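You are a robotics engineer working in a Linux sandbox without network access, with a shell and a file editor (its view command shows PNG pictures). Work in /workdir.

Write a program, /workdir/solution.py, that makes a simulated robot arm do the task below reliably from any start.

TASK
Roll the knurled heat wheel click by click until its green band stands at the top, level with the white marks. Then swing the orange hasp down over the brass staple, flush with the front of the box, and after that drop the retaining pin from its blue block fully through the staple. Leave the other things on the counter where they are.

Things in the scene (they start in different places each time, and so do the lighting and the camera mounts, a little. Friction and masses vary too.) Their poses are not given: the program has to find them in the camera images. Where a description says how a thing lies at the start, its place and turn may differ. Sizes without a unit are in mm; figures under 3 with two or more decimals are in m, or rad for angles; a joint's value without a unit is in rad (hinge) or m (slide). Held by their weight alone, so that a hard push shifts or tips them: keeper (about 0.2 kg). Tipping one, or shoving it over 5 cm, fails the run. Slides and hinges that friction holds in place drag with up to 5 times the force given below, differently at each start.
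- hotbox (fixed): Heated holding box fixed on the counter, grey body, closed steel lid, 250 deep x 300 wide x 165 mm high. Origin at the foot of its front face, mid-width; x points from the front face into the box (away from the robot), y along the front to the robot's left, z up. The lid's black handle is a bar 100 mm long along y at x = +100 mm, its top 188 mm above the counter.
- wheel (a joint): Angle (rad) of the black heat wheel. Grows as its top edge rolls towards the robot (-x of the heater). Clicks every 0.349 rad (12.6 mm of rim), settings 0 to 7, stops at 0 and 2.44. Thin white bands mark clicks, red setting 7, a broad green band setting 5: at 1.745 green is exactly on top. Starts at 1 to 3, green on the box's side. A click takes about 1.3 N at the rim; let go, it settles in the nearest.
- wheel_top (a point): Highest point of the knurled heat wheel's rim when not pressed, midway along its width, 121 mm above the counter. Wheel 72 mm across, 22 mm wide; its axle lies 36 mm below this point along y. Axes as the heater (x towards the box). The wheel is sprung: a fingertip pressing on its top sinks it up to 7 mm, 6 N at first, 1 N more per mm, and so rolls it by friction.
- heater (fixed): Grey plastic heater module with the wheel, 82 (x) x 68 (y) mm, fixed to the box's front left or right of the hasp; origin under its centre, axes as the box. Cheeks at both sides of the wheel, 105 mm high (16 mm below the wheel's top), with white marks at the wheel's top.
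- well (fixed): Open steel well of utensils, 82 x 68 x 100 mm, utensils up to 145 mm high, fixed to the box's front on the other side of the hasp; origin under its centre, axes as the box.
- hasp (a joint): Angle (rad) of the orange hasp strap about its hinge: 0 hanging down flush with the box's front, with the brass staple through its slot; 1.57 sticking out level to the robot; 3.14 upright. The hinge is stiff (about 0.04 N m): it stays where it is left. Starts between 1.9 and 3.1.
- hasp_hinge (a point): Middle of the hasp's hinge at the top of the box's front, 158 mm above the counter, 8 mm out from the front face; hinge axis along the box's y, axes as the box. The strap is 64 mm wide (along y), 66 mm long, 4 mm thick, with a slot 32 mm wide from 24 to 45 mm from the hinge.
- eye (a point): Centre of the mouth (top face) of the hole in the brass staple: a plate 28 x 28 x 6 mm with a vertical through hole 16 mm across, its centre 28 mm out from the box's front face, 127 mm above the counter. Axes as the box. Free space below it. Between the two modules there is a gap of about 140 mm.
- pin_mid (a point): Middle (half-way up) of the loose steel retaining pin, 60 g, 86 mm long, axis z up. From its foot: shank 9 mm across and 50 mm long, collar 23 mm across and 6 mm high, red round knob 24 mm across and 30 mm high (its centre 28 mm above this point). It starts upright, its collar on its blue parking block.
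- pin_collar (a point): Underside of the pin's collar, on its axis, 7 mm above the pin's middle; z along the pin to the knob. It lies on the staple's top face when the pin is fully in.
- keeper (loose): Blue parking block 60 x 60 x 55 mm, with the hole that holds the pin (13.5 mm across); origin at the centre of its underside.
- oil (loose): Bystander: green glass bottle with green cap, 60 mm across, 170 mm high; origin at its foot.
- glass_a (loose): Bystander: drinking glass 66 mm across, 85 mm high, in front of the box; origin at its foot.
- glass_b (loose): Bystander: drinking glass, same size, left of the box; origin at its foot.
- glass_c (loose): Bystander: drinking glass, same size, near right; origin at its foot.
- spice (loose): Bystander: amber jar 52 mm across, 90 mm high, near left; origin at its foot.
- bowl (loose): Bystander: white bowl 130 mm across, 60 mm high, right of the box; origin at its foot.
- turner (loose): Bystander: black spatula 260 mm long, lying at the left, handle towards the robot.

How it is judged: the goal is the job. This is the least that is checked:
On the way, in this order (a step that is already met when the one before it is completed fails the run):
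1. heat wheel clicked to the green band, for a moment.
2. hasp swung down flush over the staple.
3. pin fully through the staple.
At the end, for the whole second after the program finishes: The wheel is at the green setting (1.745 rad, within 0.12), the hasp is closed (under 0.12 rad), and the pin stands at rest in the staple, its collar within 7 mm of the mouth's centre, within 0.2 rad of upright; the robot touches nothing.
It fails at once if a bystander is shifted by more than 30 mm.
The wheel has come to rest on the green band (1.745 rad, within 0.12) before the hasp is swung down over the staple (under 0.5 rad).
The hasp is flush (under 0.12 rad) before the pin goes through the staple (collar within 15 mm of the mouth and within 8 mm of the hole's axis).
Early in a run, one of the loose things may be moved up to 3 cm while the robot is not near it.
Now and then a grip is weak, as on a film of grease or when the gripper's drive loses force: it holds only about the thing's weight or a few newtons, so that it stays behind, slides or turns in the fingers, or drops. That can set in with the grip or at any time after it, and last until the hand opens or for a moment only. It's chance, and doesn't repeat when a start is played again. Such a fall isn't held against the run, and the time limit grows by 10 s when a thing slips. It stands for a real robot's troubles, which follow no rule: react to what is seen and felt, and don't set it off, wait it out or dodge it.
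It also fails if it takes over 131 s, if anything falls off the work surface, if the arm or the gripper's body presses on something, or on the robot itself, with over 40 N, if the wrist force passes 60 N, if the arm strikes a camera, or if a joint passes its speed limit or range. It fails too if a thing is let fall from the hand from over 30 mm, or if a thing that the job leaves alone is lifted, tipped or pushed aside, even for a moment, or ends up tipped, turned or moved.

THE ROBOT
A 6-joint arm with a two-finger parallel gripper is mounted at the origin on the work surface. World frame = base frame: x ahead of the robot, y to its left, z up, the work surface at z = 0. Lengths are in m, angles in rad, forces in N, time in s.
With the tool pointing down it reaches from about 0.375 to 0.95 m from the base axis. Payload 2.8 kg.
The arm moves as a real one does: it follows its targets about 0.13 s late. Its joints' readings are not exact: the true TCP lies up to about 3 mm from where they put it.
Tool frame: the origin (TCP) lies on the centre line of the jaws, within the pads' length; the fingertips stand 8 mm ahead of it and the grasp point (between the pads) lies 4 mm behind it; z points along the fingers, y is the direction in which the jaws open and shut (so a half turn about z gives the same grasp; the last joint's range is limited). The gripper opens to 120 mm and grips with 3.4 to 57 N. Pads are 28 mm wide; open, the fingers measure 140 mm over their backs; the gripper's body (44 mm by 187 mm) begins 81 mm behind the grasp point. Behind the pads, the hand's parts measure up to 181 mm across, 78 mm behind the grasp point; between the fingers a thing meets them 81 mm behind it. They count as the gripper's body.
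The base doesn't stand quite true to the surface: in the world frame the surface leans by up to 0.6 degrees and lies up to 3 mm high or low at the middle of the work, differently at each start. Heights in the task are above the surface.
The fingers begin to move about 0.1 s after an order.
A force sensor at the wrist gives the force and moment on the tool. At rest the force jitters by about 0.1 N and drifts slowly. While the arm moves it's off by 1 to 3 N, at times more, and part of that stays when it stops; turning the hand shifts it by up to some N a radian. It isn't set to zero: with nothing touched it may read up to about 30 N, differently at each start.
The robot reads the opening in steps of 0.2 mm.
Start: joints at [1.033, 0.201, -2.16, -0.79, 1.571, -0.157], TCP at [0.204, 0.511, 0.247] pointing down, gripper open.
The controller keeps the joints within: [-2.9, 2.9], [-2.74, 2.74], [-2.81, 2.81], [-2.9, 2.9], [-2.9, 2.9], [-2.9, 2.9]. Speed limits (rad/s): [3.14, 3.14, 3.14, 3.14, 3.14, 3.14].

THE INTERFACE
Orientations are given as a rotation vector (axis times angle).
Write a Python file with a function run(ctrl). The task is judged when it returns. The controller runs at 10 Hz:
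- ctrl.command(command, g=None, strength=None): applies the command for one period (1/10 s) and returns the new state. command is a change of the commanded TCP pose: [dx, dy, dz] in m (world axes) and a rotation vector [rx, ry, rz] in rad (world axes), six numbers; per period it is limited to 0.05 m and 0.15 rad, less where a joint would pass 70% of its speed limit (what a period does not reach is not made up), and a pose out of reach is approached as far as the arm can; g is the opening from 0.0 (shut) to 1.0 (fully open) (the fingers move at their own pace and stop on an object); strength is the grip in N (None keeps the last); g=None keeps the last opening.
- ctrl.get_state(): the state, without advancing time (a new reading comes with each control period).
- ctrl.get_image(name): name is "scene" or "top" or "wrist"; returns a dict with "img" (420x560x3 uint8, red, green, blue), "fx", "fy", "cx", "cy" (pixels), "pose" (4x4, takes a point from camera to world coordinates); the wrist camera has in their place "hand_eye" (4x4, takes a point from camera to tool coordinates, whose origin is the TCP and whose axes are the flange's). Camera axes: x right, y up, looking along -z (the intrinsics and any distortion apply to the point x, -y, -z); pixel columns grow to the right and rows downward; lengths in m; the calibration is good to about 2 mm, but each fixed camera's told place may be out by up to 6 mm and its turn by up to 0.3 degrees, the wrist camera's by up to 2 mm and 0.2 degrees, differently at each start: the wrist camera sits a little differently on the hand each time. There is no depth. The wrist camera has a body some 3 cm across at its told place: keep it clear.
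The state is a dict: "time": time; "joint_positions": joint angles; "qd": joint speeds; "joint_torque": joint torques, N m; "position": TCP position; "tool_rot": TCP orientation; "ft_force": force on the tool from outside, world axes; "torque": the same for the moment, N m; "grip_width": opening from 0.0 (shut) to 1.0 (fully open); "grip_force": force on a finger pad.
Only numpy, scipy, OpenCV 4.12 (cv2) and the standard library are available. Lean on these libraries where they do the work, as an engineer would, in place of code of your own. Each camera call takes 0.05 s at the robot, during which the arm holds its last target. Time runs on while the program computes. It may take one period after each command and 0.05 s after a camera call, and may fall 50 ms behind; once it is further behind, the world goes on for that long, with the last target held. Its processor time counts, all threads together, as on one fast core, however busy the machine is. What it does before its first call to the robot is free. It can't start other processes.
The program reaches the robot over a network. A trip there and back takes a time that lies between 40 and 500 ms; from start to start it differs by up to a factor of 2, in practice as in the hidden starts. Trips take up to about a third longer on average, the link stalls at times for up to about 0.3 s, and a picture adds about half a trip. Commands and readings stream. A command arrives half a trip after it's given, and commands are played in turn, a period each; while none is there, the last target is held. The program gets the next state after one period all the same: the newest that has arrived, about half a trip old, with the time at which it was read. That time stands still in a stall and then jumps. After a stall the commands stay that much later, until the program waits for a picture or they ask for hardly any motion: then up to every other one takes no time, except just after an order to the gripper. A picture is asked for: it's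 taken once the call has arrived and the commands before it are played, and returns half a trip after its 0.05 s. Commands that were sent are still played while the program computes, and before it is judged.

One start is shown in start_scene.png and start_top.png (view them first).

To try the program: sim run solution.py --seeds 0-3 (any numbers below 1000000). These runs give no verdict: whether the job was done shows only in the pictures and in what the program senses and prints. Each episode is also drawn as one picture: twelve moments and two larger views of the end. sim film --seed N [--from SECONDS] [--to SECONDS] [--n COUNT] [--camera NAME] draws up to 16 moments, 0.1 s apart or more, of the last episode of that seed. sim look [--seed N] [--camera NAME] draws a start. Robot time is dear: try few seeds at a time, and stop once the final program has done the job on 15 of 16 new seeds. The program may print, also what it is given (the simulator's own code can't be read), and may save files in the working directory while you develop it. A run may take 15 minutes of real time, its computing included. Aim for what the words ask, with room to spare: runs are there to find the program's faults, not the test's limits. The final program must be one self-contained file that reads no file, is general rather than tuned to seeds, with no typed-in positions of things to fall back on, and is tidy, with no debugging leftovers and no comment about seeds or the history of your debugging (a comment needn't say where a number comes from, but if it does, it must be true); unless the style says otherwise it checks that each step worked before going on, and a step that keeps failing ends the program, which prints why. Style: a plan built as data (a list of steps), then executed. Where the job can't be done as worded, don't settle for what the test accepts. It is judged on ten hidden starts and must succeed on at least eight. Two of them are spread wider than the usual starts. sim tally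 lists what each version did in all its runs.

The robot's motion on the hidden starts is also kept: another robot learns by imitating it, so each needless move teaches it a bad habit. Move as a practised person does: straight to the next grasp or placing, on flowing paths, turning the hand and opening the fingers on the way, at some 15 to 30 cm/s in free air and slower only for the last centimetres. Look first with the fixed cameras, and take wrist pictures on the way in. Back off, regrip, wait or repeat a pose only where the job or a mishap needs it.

View /workdir/start_scene.png

View /workdir/start_top.png

```bash
cd /workdir; ls -la; sim --help; sim run --help; sim look --help; sim film --help; nproc; python3 -V
```

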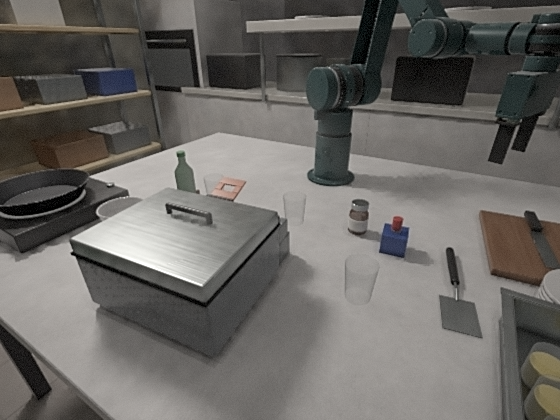

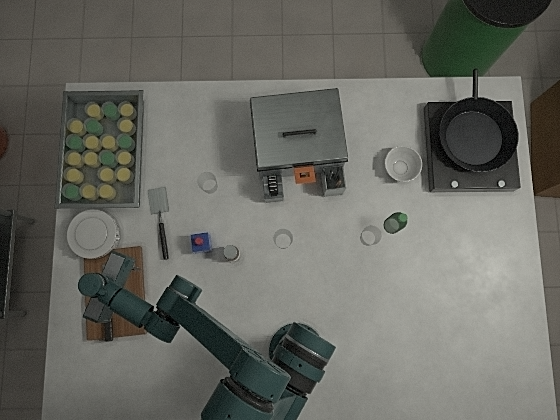

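```text
total 676
drwxr-xr-x  3 agent agent   4096 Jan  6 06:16 .
drwxr-xr-x 23 root  root    4096 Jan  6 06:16 ..
drwxr-xr-x  2 agent agent   4096 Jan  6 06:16 pics
-rw-r--r--  1 agent agent 341723 Jan  1  1970 start_scene.png
-rw-r--r--  1 agent agent 334264 Jan  1  1970 start_top.png
usage: sim [-h] {run,look,film,tally} ...

positional arguments:
  {run,look,film,tally}

options:
  -h, --help            show this help message and exit
usage: sim run [-h] [--seeds SEEDS] [--film] program

positional arguments:
  program

options:
  -h, --help     show this help message and exit
  --seeds SEEDS
  --film
usage: sim look [-h] [--seed SEED] [--camera CAMERA]

options:
  -h, --help       show this help message and exit
  --seed SEED
  --camera CAMERA
usage: sim film [-h] [--seed SEED] [--from START] [--to STOP] [--n N]
                [--camera CAMERA]

options:
  -h, --help       show this help message and exit
  --seed SEED
  --from START
  --to STOP
  --n N
  --camera CAMERA
4
Python 3.13.15
```

```bash
cd /workdir; for s in 0 1 2 3 4 5; do sim look --seed $s --camera top; done; sim look --seed 0 --camera wrist;  sim look --seed 0; ls pics; sim tally; python3 -c "import cv2,scipy,numpy;print(cv2.__version__,scipy.__version__,numpy.__version__)"; pip list 2>/dev/null
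```

```text
picture: /workdir/pics/look_1.png
picture: /workdir/pics/look_2.png
picture: /workdir/pics/look_3.png
picture: /workdir/pics/look_4.png
picture: /workdir/pics/look_5.png
picture: /workdir/pics/look_6.png
picture: /workdir/pics/look_7.png
picture: /workdir/pics/look_8.png
look_1.png
look_2.png
look_3.png
look_4.png
look_5.png
look_6.png
look_7.png
look_8.png
no runs yet
4.12.0 1.16.1 2.3.5
```

```bash
cd /workdir; python3 -c "
import cv2,numpy as np
ims=[cv2.imread(f'pics/look_{i}.png') for i in range(1,9)]
print([i.shape for i in ims])
cv2.imwrite('m.png',np.vstack([np.hstack(ims[0:3]),np.hstack(ims[3:6])]))
"
```

View /workdir/m.png

View /workdir/pics/look_7.png

View /workdir/pics/look_8.png

```text
[(420, 560, 3), (420, 560, 3), (420, 560, 3), (420, 560, 3), (420, 560, 3), (420, 560, 3), (420, 560, 3), (420, 560, 3)]
```

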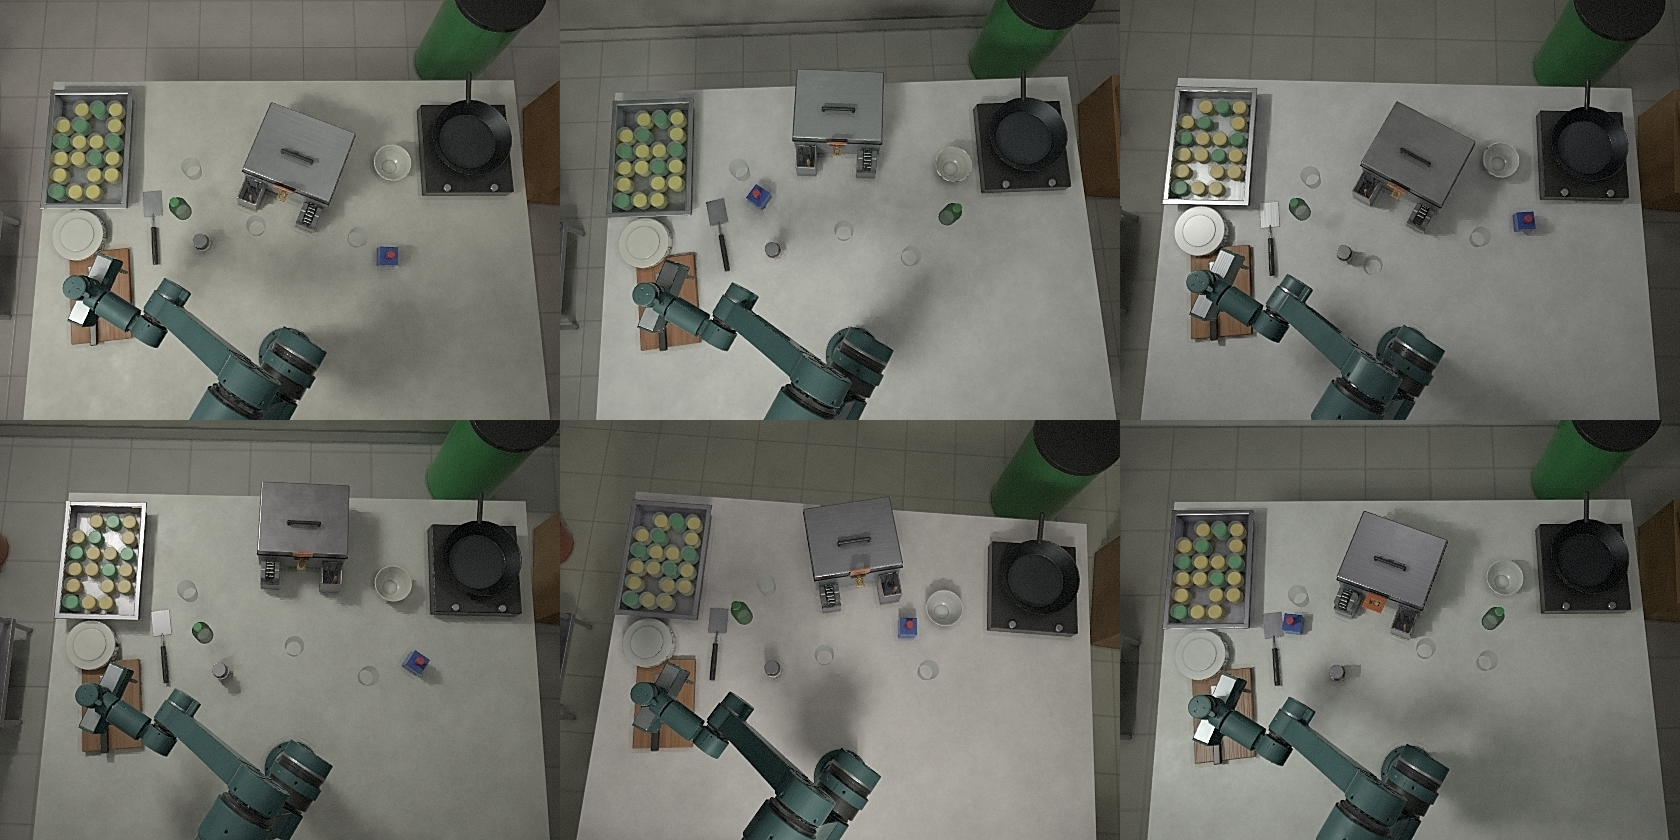

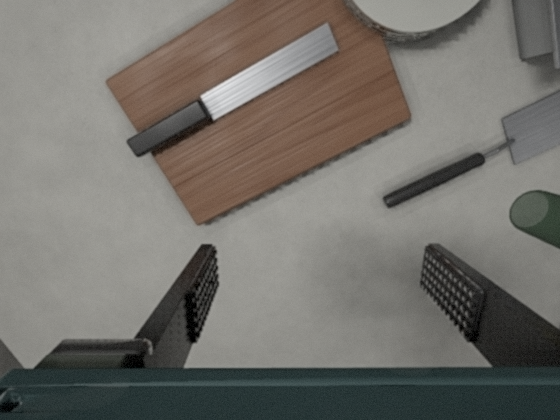

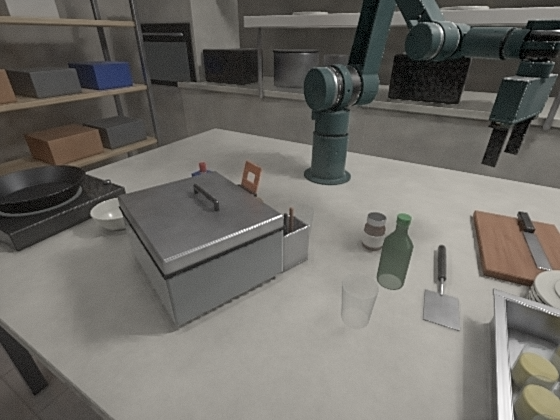

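```bash
cd /workdir; mkdir -p d; cat > probe.py <<'E'
import numpy as np, pickle, time, os
def run(ctrl):
    s=ctrl.get_state(); print(s)
    out={'s':s}
    for n in ('top','scene','wrist'):
        im=ctrl.get_image(n); out[n]=im
        print(n,{k:(np.round(v,4) if k!='img' else 0) for k,v in im.items()}, ctrl.get_state()['time'])
    k=len(os.listdir('/workdir/d'))
    pickle.dump(out,open(f'/workdir/d/p{k}.pkl','wb'))
    for i in range(6):
        s=ctrl.command([0,0,0.01,0,0,0]); print(s['time'],s['position'])
    for i in range(8):
        s=ctrl.command([0,0,0,0,0,0]); print(s['time'],s['position'])
E
sim run probe.py --seeds 0; ls d pics
```

```text
seed 0: ran (5.03 s)
  peaks (forces smoothed over 0.04 s; joint_speed as a share of its limit): {'wrist_N': 1.17, 'joint_speed': 0.1}
  printed:
    {'time': 0.0, 'joint_positions': array([ 1.03257883,  0.20094739, -2.16692081, -0.78567942,  1.57080228,
           -0.15742648]), 'qd': array([-2.07518658e-04,  2.51116718e-04, -1.27913876e-03, -3.87136870e-05,
           -1.54554117e-03, -9.06536860e-05]), 'joint_torque': array([ 1.31483302e-02, -4.13328766e+01,  1.51775957e+01, -3.84999347e+00,
           -1.41441699e-02,  2.07630494e-02]), 'position': array([0.20218549, 0.50688539, 0.2424744 ]), 'tool_rot': array([ 2.59767261,  1.7581708 , -0.01618819]), 'ft_force': array([ 2.61176873,  4.86551605, -8.13989598]), 'torque': array([ 0.12121804, -0.15391969, -0.05206898]), 'grip_force': 0.0, 'grip_width': 1.0005662891405729}
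    top {'img': 0, 'fx': np.float64(491.4563), 'fy': np.float64(491.4563), 'cx': np.float64(274.3947), 'cy': np.float64(210.365), 'pose': array([[-0.0073,  0.9807, -0.1954,  0.158 ],
           [-1.    , -0.0081, -0.0034,  0.0317],
           [-0.005 ,  0.1954,  0.9807,  1.6865],
           [ 0.    ,  0.    ,  0.    ,  1.    ]])} 0.4833
    scene {'img': 0, 'fx': np.float64(308.6796), 'fy': np.float64(308.6796), 'cx': np.float64(279.2707), 'cy': np.float64(203.8023), 'pose': array([[-0.5034, -0.4083,  0.7615,  1.0656],
           [ 0.864 , -0.2514,  0.4363,  0.3997],
           [ 0.0133,  0.8775,  0.4794,  0.4919],
           [ 0.    ,  0.    ,  0.    ,  1.    ]])} 1.125
    wrist {'img': 0, 'fx': np.float64(298.88), 'fy': np.float64(298.88), 'cx': np.float64(279.8509), 'cy': np.float64(211.2173), 'hand_eye': array([[-1.600e-03,  9.588e-01,  2.840e-01,  8.040e-02],
           [ 1.000e+00,  1.600e-03,  3.000e-04, -2.280e-02],
           [-2.000e-04,  2.840e-01, -9.588e-01, -1.545e-01],
           [ 0.000e+00,  0.000e+00,  0.000e+00,  1.000e+00]])} 1.85
    1.9667 [0.20219617 0.50694237 0.24255364]
    2.0667 [0.2021909  0.50695355 0.24257112]
    2.1333 [0.20220595 0.50694264 0.24255444]
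    2.2083 [0.20220266 0.50694527 0.24255838]
    2.3083 [0.20217928 0.50690415 0.2425956 ]
    2.4417 [0.20210297 0.50678178 0.24994211]
    2.5083 [0.20319899 0.50866029 0.25857064]
    2.6667 [0.2037088  0.50953281 0.27549678]
    2.7333 [0.20368738 0.50943782 0.28204691]
    2.8083 [0.20369904 0.50943322 0.2895632 ]
    2.9 [0.20369203 0.50945519 0.29870369]
    3.0417 [0.2042626  0.51040874 0.30637068]
    3.1667 [0.20391174 0.509816   0.30573117]
    3.2667 [0.20418223 0.51024653 0.3063152 ]
seed 0 drawn, picture: /workdir/pics/film_1_0.png
1 run
d:
p0.pkl

pics:
film_1_0.png
look_1.png
look_2.png
look_3.png
look_4.png
look_5.png
look_6.png
look_7.png
look_8.png
```

```bash
cd /workdir; python3 -c "
import cv2,numpy as np,pickle
d=pickle.load(open('d/p0.pkl','rb'))
t=d['top']['img'][:,:,::-1]
a=cv2.resize(t[85:245,220:380],None,fx=5,fy=5,interpolation=cv2.INTER_CUBIC)
s=cv2.imread('start_top.png')
b=cv2.resize(s[70:230,220:380],None,fx=5,fy=5,interpolation=cv2.INTER_CUBIC)
cv2.imwrite('m.png',np.hstack([a,b]))
T=d['top']
def bp(u,v,z):
    r=T['pose'][:3,:3]@np.array([(u-T['cx'])/T['fx'],-(v-T['cy'])/T['fy'],-1]);o=T['pose'][:3,3]
    return o+r*(z-o[2])/r[2]
for p in [(271,103),(355,134),(331,205),(242,170)]: print(bp(*p,.165))
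print(bp(311,213,.121),bp(391,254,.091))
"
```

View /workdir/m.png

```text
[0.82265378 0.04556913 0.165     ]
[ 0.71250146 -0.22720932  0.165     ]
[ 0.47704575 -0.14210548  0.165     ]
[0.59422607 0.14003541 0.165     ]
[ 0.46030132 -0.08151026  0.121     ] [ 0.32828645 -0.34053571  0.091     ]
```

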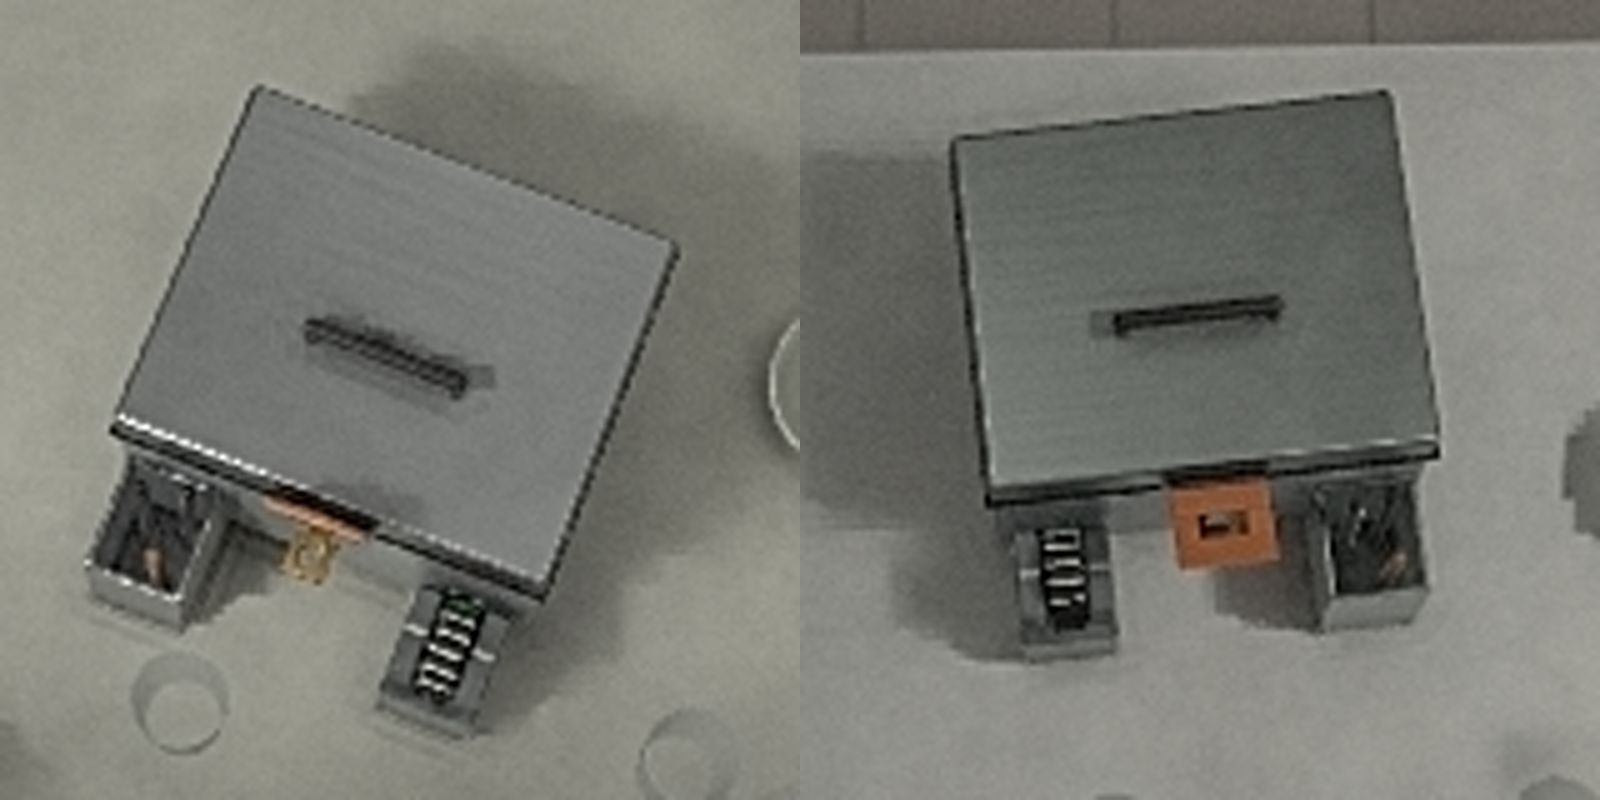

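```bash
cd /workdir; cat > plib.py <<'E'
import numpy as np, pickle
from scipy.spatial.transform import Rotation as Rot, Slerp
class A:
    def __init__(s,c):
        s.c=c; st=c.get_state(); s.p=np.array([.204,.511,.247]); s.R=s.down(1.033+.157,0); s.log=[]; s.ims=[]
    def down(s,yaw,tilt): return Rot.from_euler('z',yaw)*Rot.from_euler('y',-tilt)*Rot.from_euler('x',np.pi)
    def step(s,p,R,g=None,f=None):
        st=s.c.command(np.r_[p-s.p,(R*s.R.inv()).as_rotvec()],g,f); s.p=p; s.R=R; s.log.append((p,R.as_rotvec(),st)); return st
    def go(s,p,R,T,g=None,f=None):
        p0=s.p; sl=Slerp([0,1],Rot.concatenate([s.R,R])); n=round(T*10)
        for i in range(1,n+1):
            u=i/n; u=u*u*(3-2*u); s.step(p0+(p-p0)*u,sl(u),g,f)
    def wait(s,n,g=None,f=None):
        for i in range(n): s.step(s.p,s.R,g,f)
    def pic(s,n='wrist'):
        im=s.c.get_image(n); im['s']=s.c.get_state(); im['k']=len(s.log); s.ims.append(im)
    def save(s,n): pickle.dump((s.log,s.ims),open('/workdir/d/'+n+'.pkl','wb'))
E
cat plib.py > probe.py; cat >> probe.py <<'E'
def run(c):
    a=A(c); yaw=np.radians(-22.3); o=np.array([.5356,-.001,0]); B=Rot.from_euler('z',yaw)
    W=lambda x,y,z:o+B.apply([x,y,z])/1000
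    a.pic('top'); a.pic('scene')
    a.go(W(-50,-104,260),a.down(yaw,0),3.5,g=0); a.pic(); a.wait(8); a.pic()
    a.go(W(-45,-104,180),a.down(yaw,0),1); a.pic(); a.wait(8); a.pic()
    a.go(W(-45,-104,180),a.down(yaw,.3),1); a.wait(5); a.pic()
    a.go(W(-45,-104,145),a.down(yaw,.3),1); a.wait(5); a.pic()
    a.go(W(-90,-104,250),a.down(yaw,.3),1); a.go(W(-70,0,250),a.down(yaw,.3),1,g=.35);a.wait(5); a.pic()
    a.go(W(-90,0,160),a.down(yaw,.3),1);a.wait(5); a.pic()
    a.go(W(-90,0,250),a.down(yaw,.3),1)
    a.go(np.array([.328,-.3405,.2]),a.down(yaw,.0),2,g=.5);a.wait(5); a.pic()
    a.go(np.array([.328,-.3405,.13]),a.down(yaw,.0),1,g=.5);a.wait(5); a.pic(); a.pic('scene')
    a.save('a')
E
sim run probe.py --seeds 0; python3 -c "
import pickle,cv2,numpy as np
log,ims=pickle.load(open('d/a.pkl','rb'))
I=[i['img'][:,:,::-1] for i in ims[3:]]+[ims[0]['img']*0]*2
cv2.imwrite('m.png',np.vstack([np.hstack(I[k:k+3]) for k in (0,3,6)]))
np.set_printoptions(precision=1,suppress=True,linewidth=200)
from scipy.spatial.transform import Rotation as R
for i in ims[2:]:
    k=i['k'];p,r,_=log[k-1];s=i['s']
    print(k,s['time'],(s['position']-p)*1000,np.degrees((R.from_rotvec(s['tool_rot'])*R.from_rotvec(r).inv()).as_rotvec()).round(2).tolist(),s['ft_force'],s['joint_positions'].round(2).tolist(),s['grip_width'])
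for k,(p,r,s) in enumerate(log[:75]): print(k,s['time'],p*1000,s['position']*1000,s['ft_force'],round(s['grip_width'],2))
"
```

View /workdir/m.png

```text
seed 0: ran (28.57 s)
  peaks (forces smoothed over 0.04 s; joint_speed as a share of its limit): {'wrist_N': 1.75, 'joint_speed': 0.34}
seed 0 drawn, picture: /workdir/pics/film_2_0.png
1 run
35 5.3417 [ 0.1 -0.1 -0.6] [0.01, 0.02, 0.03] [ 2.8  4.4 -7.9] [-0.36, -0.04, -2.38, -0.77, 1.57, 0.03] 0.003264490339773484
43 6.95 [ 0.4 -0.4 -0.5] [0.0, 0.01, -0.0] [ 2.8  4.6 -7.9] [-0.36, -0.04, -2.38, -0.77, 1.57, 0.03] 0.003264490339773484
53 8.7083 [ 1.1 -0.5  0.1] [-0.03, -0.08, -0.0] [ 3.   4.3 -7.9] [-0.36, 0.21, -2.46, -1.1, 1.57, 0.03] 0.003264490339773484
61 10.1583 [ 0.3 -0.6 -0.7] [0.01, 0.02, -0.05] [ 3.   4.3 -7.8] [-0.36, 0.21, -2.46, -1.1, 1.57, 0.03] 0.003264490339773484
76 12.4333 [ 0.5 -0.4 -0.3] [-0.01, -0.02, 0.01] [ 2.9  4.6 -8. ] [-0.36, 0.43, -2.66, -1.82, 1.56, 0.03] 0.003264490339773484
91 14.5917 [ 0.2 -0.3 -0.4] [0.0, 0.01, 0.0] [ 2.7  4.7 -8. ] [-0.36, 0.61, -2.66, -2.0, 1.56, 0.03] 0.003264490339773484
116 17.8417 [ 0.4 -0.6 -0.5] [-0.0, 0.0, -0.03] [ 2.7  4.3 -8.1] [-0.09, 0.12, -2.57, -1.4, 1.48, 0.29] 0.3493004663557628
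131 20.0417 [ 0.6 -0.3 -0.4] [0.0, -0.02, 0.01] [ 3.   4.6 -7.5] [-0.07, 0.52, -2.66, -1.9, 1.48, 0.3] 0.3493004663557628
166 24.0583 [ 0.5 -0.2 -0.5] [0.0, -0.01, 0.02] [ 2.9  4.4 -8.3] [-0.99, 0.16, -2.41, -1.01, 1.57, -0.6] 0.4994670219853431
181 26.3667 [ 0.5 -0.5 -0.3] [-0.02, -0.01, -0.0] [ 2.9  4.2 -7.6] [-0.99, 0.4, -2.46, -1.29, 1.57, -0.6] 0.4994670219853431
181 26.9167 [ 0.3 -0.3 -0.8] [0.03, 0.02, -0.0] [ 2.9  4.3 -7.8] [-0.99, 0.4, -2.46, -1.29, 1.57, -0.6] 0.4994670219853431
0 1.2667 [204.6 509.6 247. ] [202.2 507.  242.6] [ 2.7  4.9 -8.3] 1.0
1 1.3583 [206.3 505.4 247.1] [202.2 506.9 242.6] [ 2.5  4.6 -8.1] 1.0
2 1.425 [209.1 498.8 247.3] [202.2 506.9 242.5] [ 2.6  5.  -8.1] 1.0
3 1.5167 [212.9 489.7 247.5] [202.2 507.  242.6] [ 2.5  4.8 -8.1] 1.0
4 1.5917 [217.6 478.4 247.7] [202.2 506.9 242.6] [ 2.6  4.7 -8. ] 1.0
5 1.7667 [223.2 465.  248. ] [202.4 507.1 244.1] [ 2.4  5.4 -8.6] 0.84
6 1.85 [229.6 449.7 248.4] [204.3 506.3 246. ] [ 3.   5.8 -8.1] 0.64
7 1.9667 [236.7 432.7 248.7] [207.9 499.9 246.7] [ 2.9  5.1 -8.3] 0.37
8 2.0667 [244.4 414.2 249.1] [211.8 491.2 246.8] [ 2.5  4.9 -8.5] 0.13
9 2.1333 [252.7 394.2 249.6] [215.  484.3 247.1] [ 2.2  5.6 -7.8] 0.03
10 2.2083 [261.6 373.  250. ] [218.9 475.4 247.3] [ 1.1  5.3 -7.9] 0.01
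11 2.3083 [270.9 350.7 250.5] [224.8 461.7 247.8] [ 2.5  6.  -7.3] 0.0
12 2.4417 [280.6 327.5 251. ] [233.8 440.7 248.3] [ 2.4  6.1 -8.8] 0.0
13 2.5083 [290.5 303.6 251.6] [238.7 429.  248.6] [ 1.8  4.6 -8.8] 0.0
14 2.6667 [300.8 279.1 252.1] [251.3 398.8 249.5] [ 2.4  5.4 -8.3] 0.0
15 2.7333 [311.2 254.2 252.7] [257.2 385.2 250. ] [ 3.2  5.9 -9.3] 0.0
16 2.8083 [321.7 229.  253.2] [264.2 369.4 250.8] [ 2.9  5.1 -8.4] 0.0
17 2.9 [332.2 203.8 253.8] [273.4 349.5 252. ] [ 3.2  4.5 -7.7] 0.0
18 3.0417 [342.7 178.6 254.3] [288.  317.  253.7] [ 2.5  5.2 -7. ] 0.0
19 3.1667 [353.1 153.7 254.9] [300.6 286.5 254.4] [ 2.   5.1 -8.8] 0.0
20 3.2667 [363.3 129.2 255.4] [309.9 264.1 254.9] [ 3.9  3.1 -7.4] 0.0
21 3.3667 [373.3 105.2 256. ] [316.6 247.9 255.3] [ 2.4  4.7 -8.1] 0.0
22 3.4 [383.   82.1 256.5] [319.5 240.9 255.4] [ 1.9  4.9 -7.5] 0.0
23 3.5 [392.3  59.8 257. ] [329.4 217.2 255.9] [ 3.4  5.5 -8.9] 0.0
24 3.6417 [401.1  38.6 257.4] [344.2 181.8 256.8] [ 2.   4.7 -9.4] 0.0
25 3.7583 [409.5  18.6 257.9] [356.4 152.7 257.5] [ 3.4  4.6 -7.4] 0.0
26 3.8333 [417.2   0.  258.3] [363.6 134.1 257.5] [ 3.7  4.6 -7.3] 0.0
27 3.9583 [424.3 -17.  258.6] [373.2 104.  257.3] [ 2.4  5.1 -8.2] 0.0
28 4.0333 [430.7 -32.2 259. ] [379.6  86.6 257.5] [ 2.1  4.9 -7.5] 0.0
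29 4.1 [436.3 -45.6 259.3] [385.7  71.6 257.9] [ 3.2  3.9 -7.9] 0.0
30 4.2583 [441.  -56.9 259.5] [398.6  38.  257.8] [ 3.3  3.8 -7.4] 0.0
31 4.3083 [444.8 -66.  259.7] [402.4  27.9 257.7] [ 3.   4.6 -8.6] 0.0
32 4.4083 [447.6 -72.7 259.9] [410.2   8.9 258. ] [ 2.3  5.4 -7.8] 0.0
33 4.5333 [449.3 -76.8 260. ] [419.3 -12.9 258.6] [ 3.3  5.3 -8.7] 0.0
34 4.6417 [449.9 -78.2 260. ] [426.3 -29.6 259. ] [ 3.7  4.4 -8.2] 0.0
35 5.4333 [449.9 -78.2 260. ] [450.1 -78.4 259.4] [ 2.8  4.7 -8.2] 0.0
36 5.6333 [449.9 -78.2 260. ] [450.2 -78.5 259.5] [ 2.7  4.5 -7.9] 0.0
37 5.725 [449.9 -78.2 260. ] [450.2 -78.5 259.5] [ 2.8  4.4 -7.9] 0.0
38 5.7667 [449.9 -78.2 260. ] [450.2 -78.6 259.5] [ 2.9  4.5 -8.2] 0.0
39 5.9333 [449.9 -78.2 260. ] [450.3 -78.6 259.5] [ 2.9  4.8 -8.2] 0.0
40 6.025 [449.9 -78.2 260. ] [450.2 -78.6 259.5] [ 2.9  4.6 -8. ] 0.0
41 6.1167 [449.9 -78.2 260. ] [450.2 -78.6 259.5] [ 2.8  4.5 -8.1] 0.0
42 6.1917 [449.9 -78.2 260. ] [450.3 -78.6 259.5] [ 2.8  4.5 -8.4] 0.0
43 7.0667 [450.  -78.3 257.8] [450.3 -78.6 259.5] [ 2.9  4.5 -8. ] 0.0
44 7.1583 [450.4 -78.4 251.7] [450.3 -78.6 259.5] [ 2.9  4.6 -8. ] 0.0
45 7.2083 [450.9 -78.7 242.7] [450.3 -78.6 259.5] [ 2.6  4.4 -8. ] 0.0
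46 7.3833 [451.5 -78.9 231.8] [450.3 -78.6 259.5] [ 3.   4.3 -8.1] 0.0
47 7.4833 [452.2 -79.2 220. ] [450.4 -78.7 259.6] [ 2.7  4.8 -8.1] 0.0
48 7.5583 [452.9 -79.5 208.2] [451.4 -79.1 259.5] [ 3.   4.6 -7.8] 0.0
49 7.6583 [453.5 -79.7 197.3] [454.1 -80.1 257.9] [ 3.1  4.3 -7.5] 0.0
50 7.7833 [454.  -79.9 188.3] [453.8 -80.  247.4] [ 2.9  5.2 -8.5] 0.0
51 7.875 [454.4 -80.1 182.2] [454.2 -80.1 237.9] [ 3.1  5.1 -7.5] 0.0
52 7.9667 [454.5 -80.1 180. ] [454.9 -80.4 227.6] [ 2.7  4.4 -7.7] 0.0
53 8.8 [454.5 -80.1 180. ] [455.4 -80.6 180. ] [ 3.1  4.7 -8. ] 0.0
54 8.9083 [454.5 -80.1 180. ] [455.2 -80.8 179.9] [ 2.9  4.3 -7.9] 0.0
55 9.0167 [454.5 -80.1 180. ] [455.1 -80.8 179.8] [ 2.9  4.6 -7.8] 0.0
56 9.1167 [454.5 -80.1 180. ] [455.  -80.8 179.8] [ 2.9  4.3 -8.1] 0.0
57 9.2083 [454.5 -80.1 180. ] [455.  -80.8 179.7] [ 2.7  4.3 -8. ] 0.0
58 9.25 [454.5 -80.1 180. ] [455.  -80.8 179.8] [ 2.8  4.5 -7.8] 0.0
59 9.3417 [454.5 -80.1 180. ] [455.  -80.8 179.7] [ 3.   4.5 -8. ] 0.0
60 9.45 [454.5 -80.1 180. ] [455.  -80.8 179.7] [ 2.9  4.4 -7.9] 0.0
61 10.2167 [454.5 -80.1 180. ] [454.8 -80.7 179.3] [ 2.8  4.1 -7.8] 0.0
62 10.3667 [454.5 -80.1 180. ] [454.8 -80.7 179.3] [ 2.7  4.2 -7.7] 0.0
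63 10.4917 [454.5 -80.1 180. ] [454.8 -80.8 179.3] [ 2.8  4.  -8. ] 0.0
64 10.575 [454.5 -80.1 180. ] [454.8 -80.7 179.2] [ 2.7  4.2 -7.8] 0.0
65 10.675 [454.5 -80.1 180. ] [454.8 -80.7 179.3] [ 2.9  4.3 -7.8] 0.0
66 10.7833 [454.5 -80.1 180. ] [455.1 -80.8 179.6] [ 2.7  4.1 -7.7] 0.0
67 10.8833 [454.5 -80.1 180. ] [455.3 -80.9 179.7] [ 2.9  4.5 -7.5] 0.0
68 10.975 [454.5 -80.1 180. ] [455.4 -80.9 179.7] [ 3.2  4.1 -8. ] 0.0
69 11.0833 [454.5 -80.1 180. ] [455.5 -81.  179.7] [ 3.   4.1 -8.6] 0.0
70 11.1833 [454.5 -80.1 180. ] [455.6 -81.4 179.6] [ 2.7  4.6 -8.5] 0.0
71 11.2917 [454.5 -80.1 180. ] [455.6 -81.8 179.6] [ 2.4  4.2 -8.1] 0.0
72 11.3917 [454.5 -80.1 180. ] [455.5 -82.1 179.4] [ 2.8  4.4 -7.7] 0.0
73 11.4667 [454.5 -80.1 180. ] [455.5 -82.3 179.3] [ 2.7  4.4 -8.6] 0.0
74 11.5667 [454.5 -80.1 180. ] [455.3 -82.5 179. ] [ 2.7  4.8 -7.9] 0.0
```

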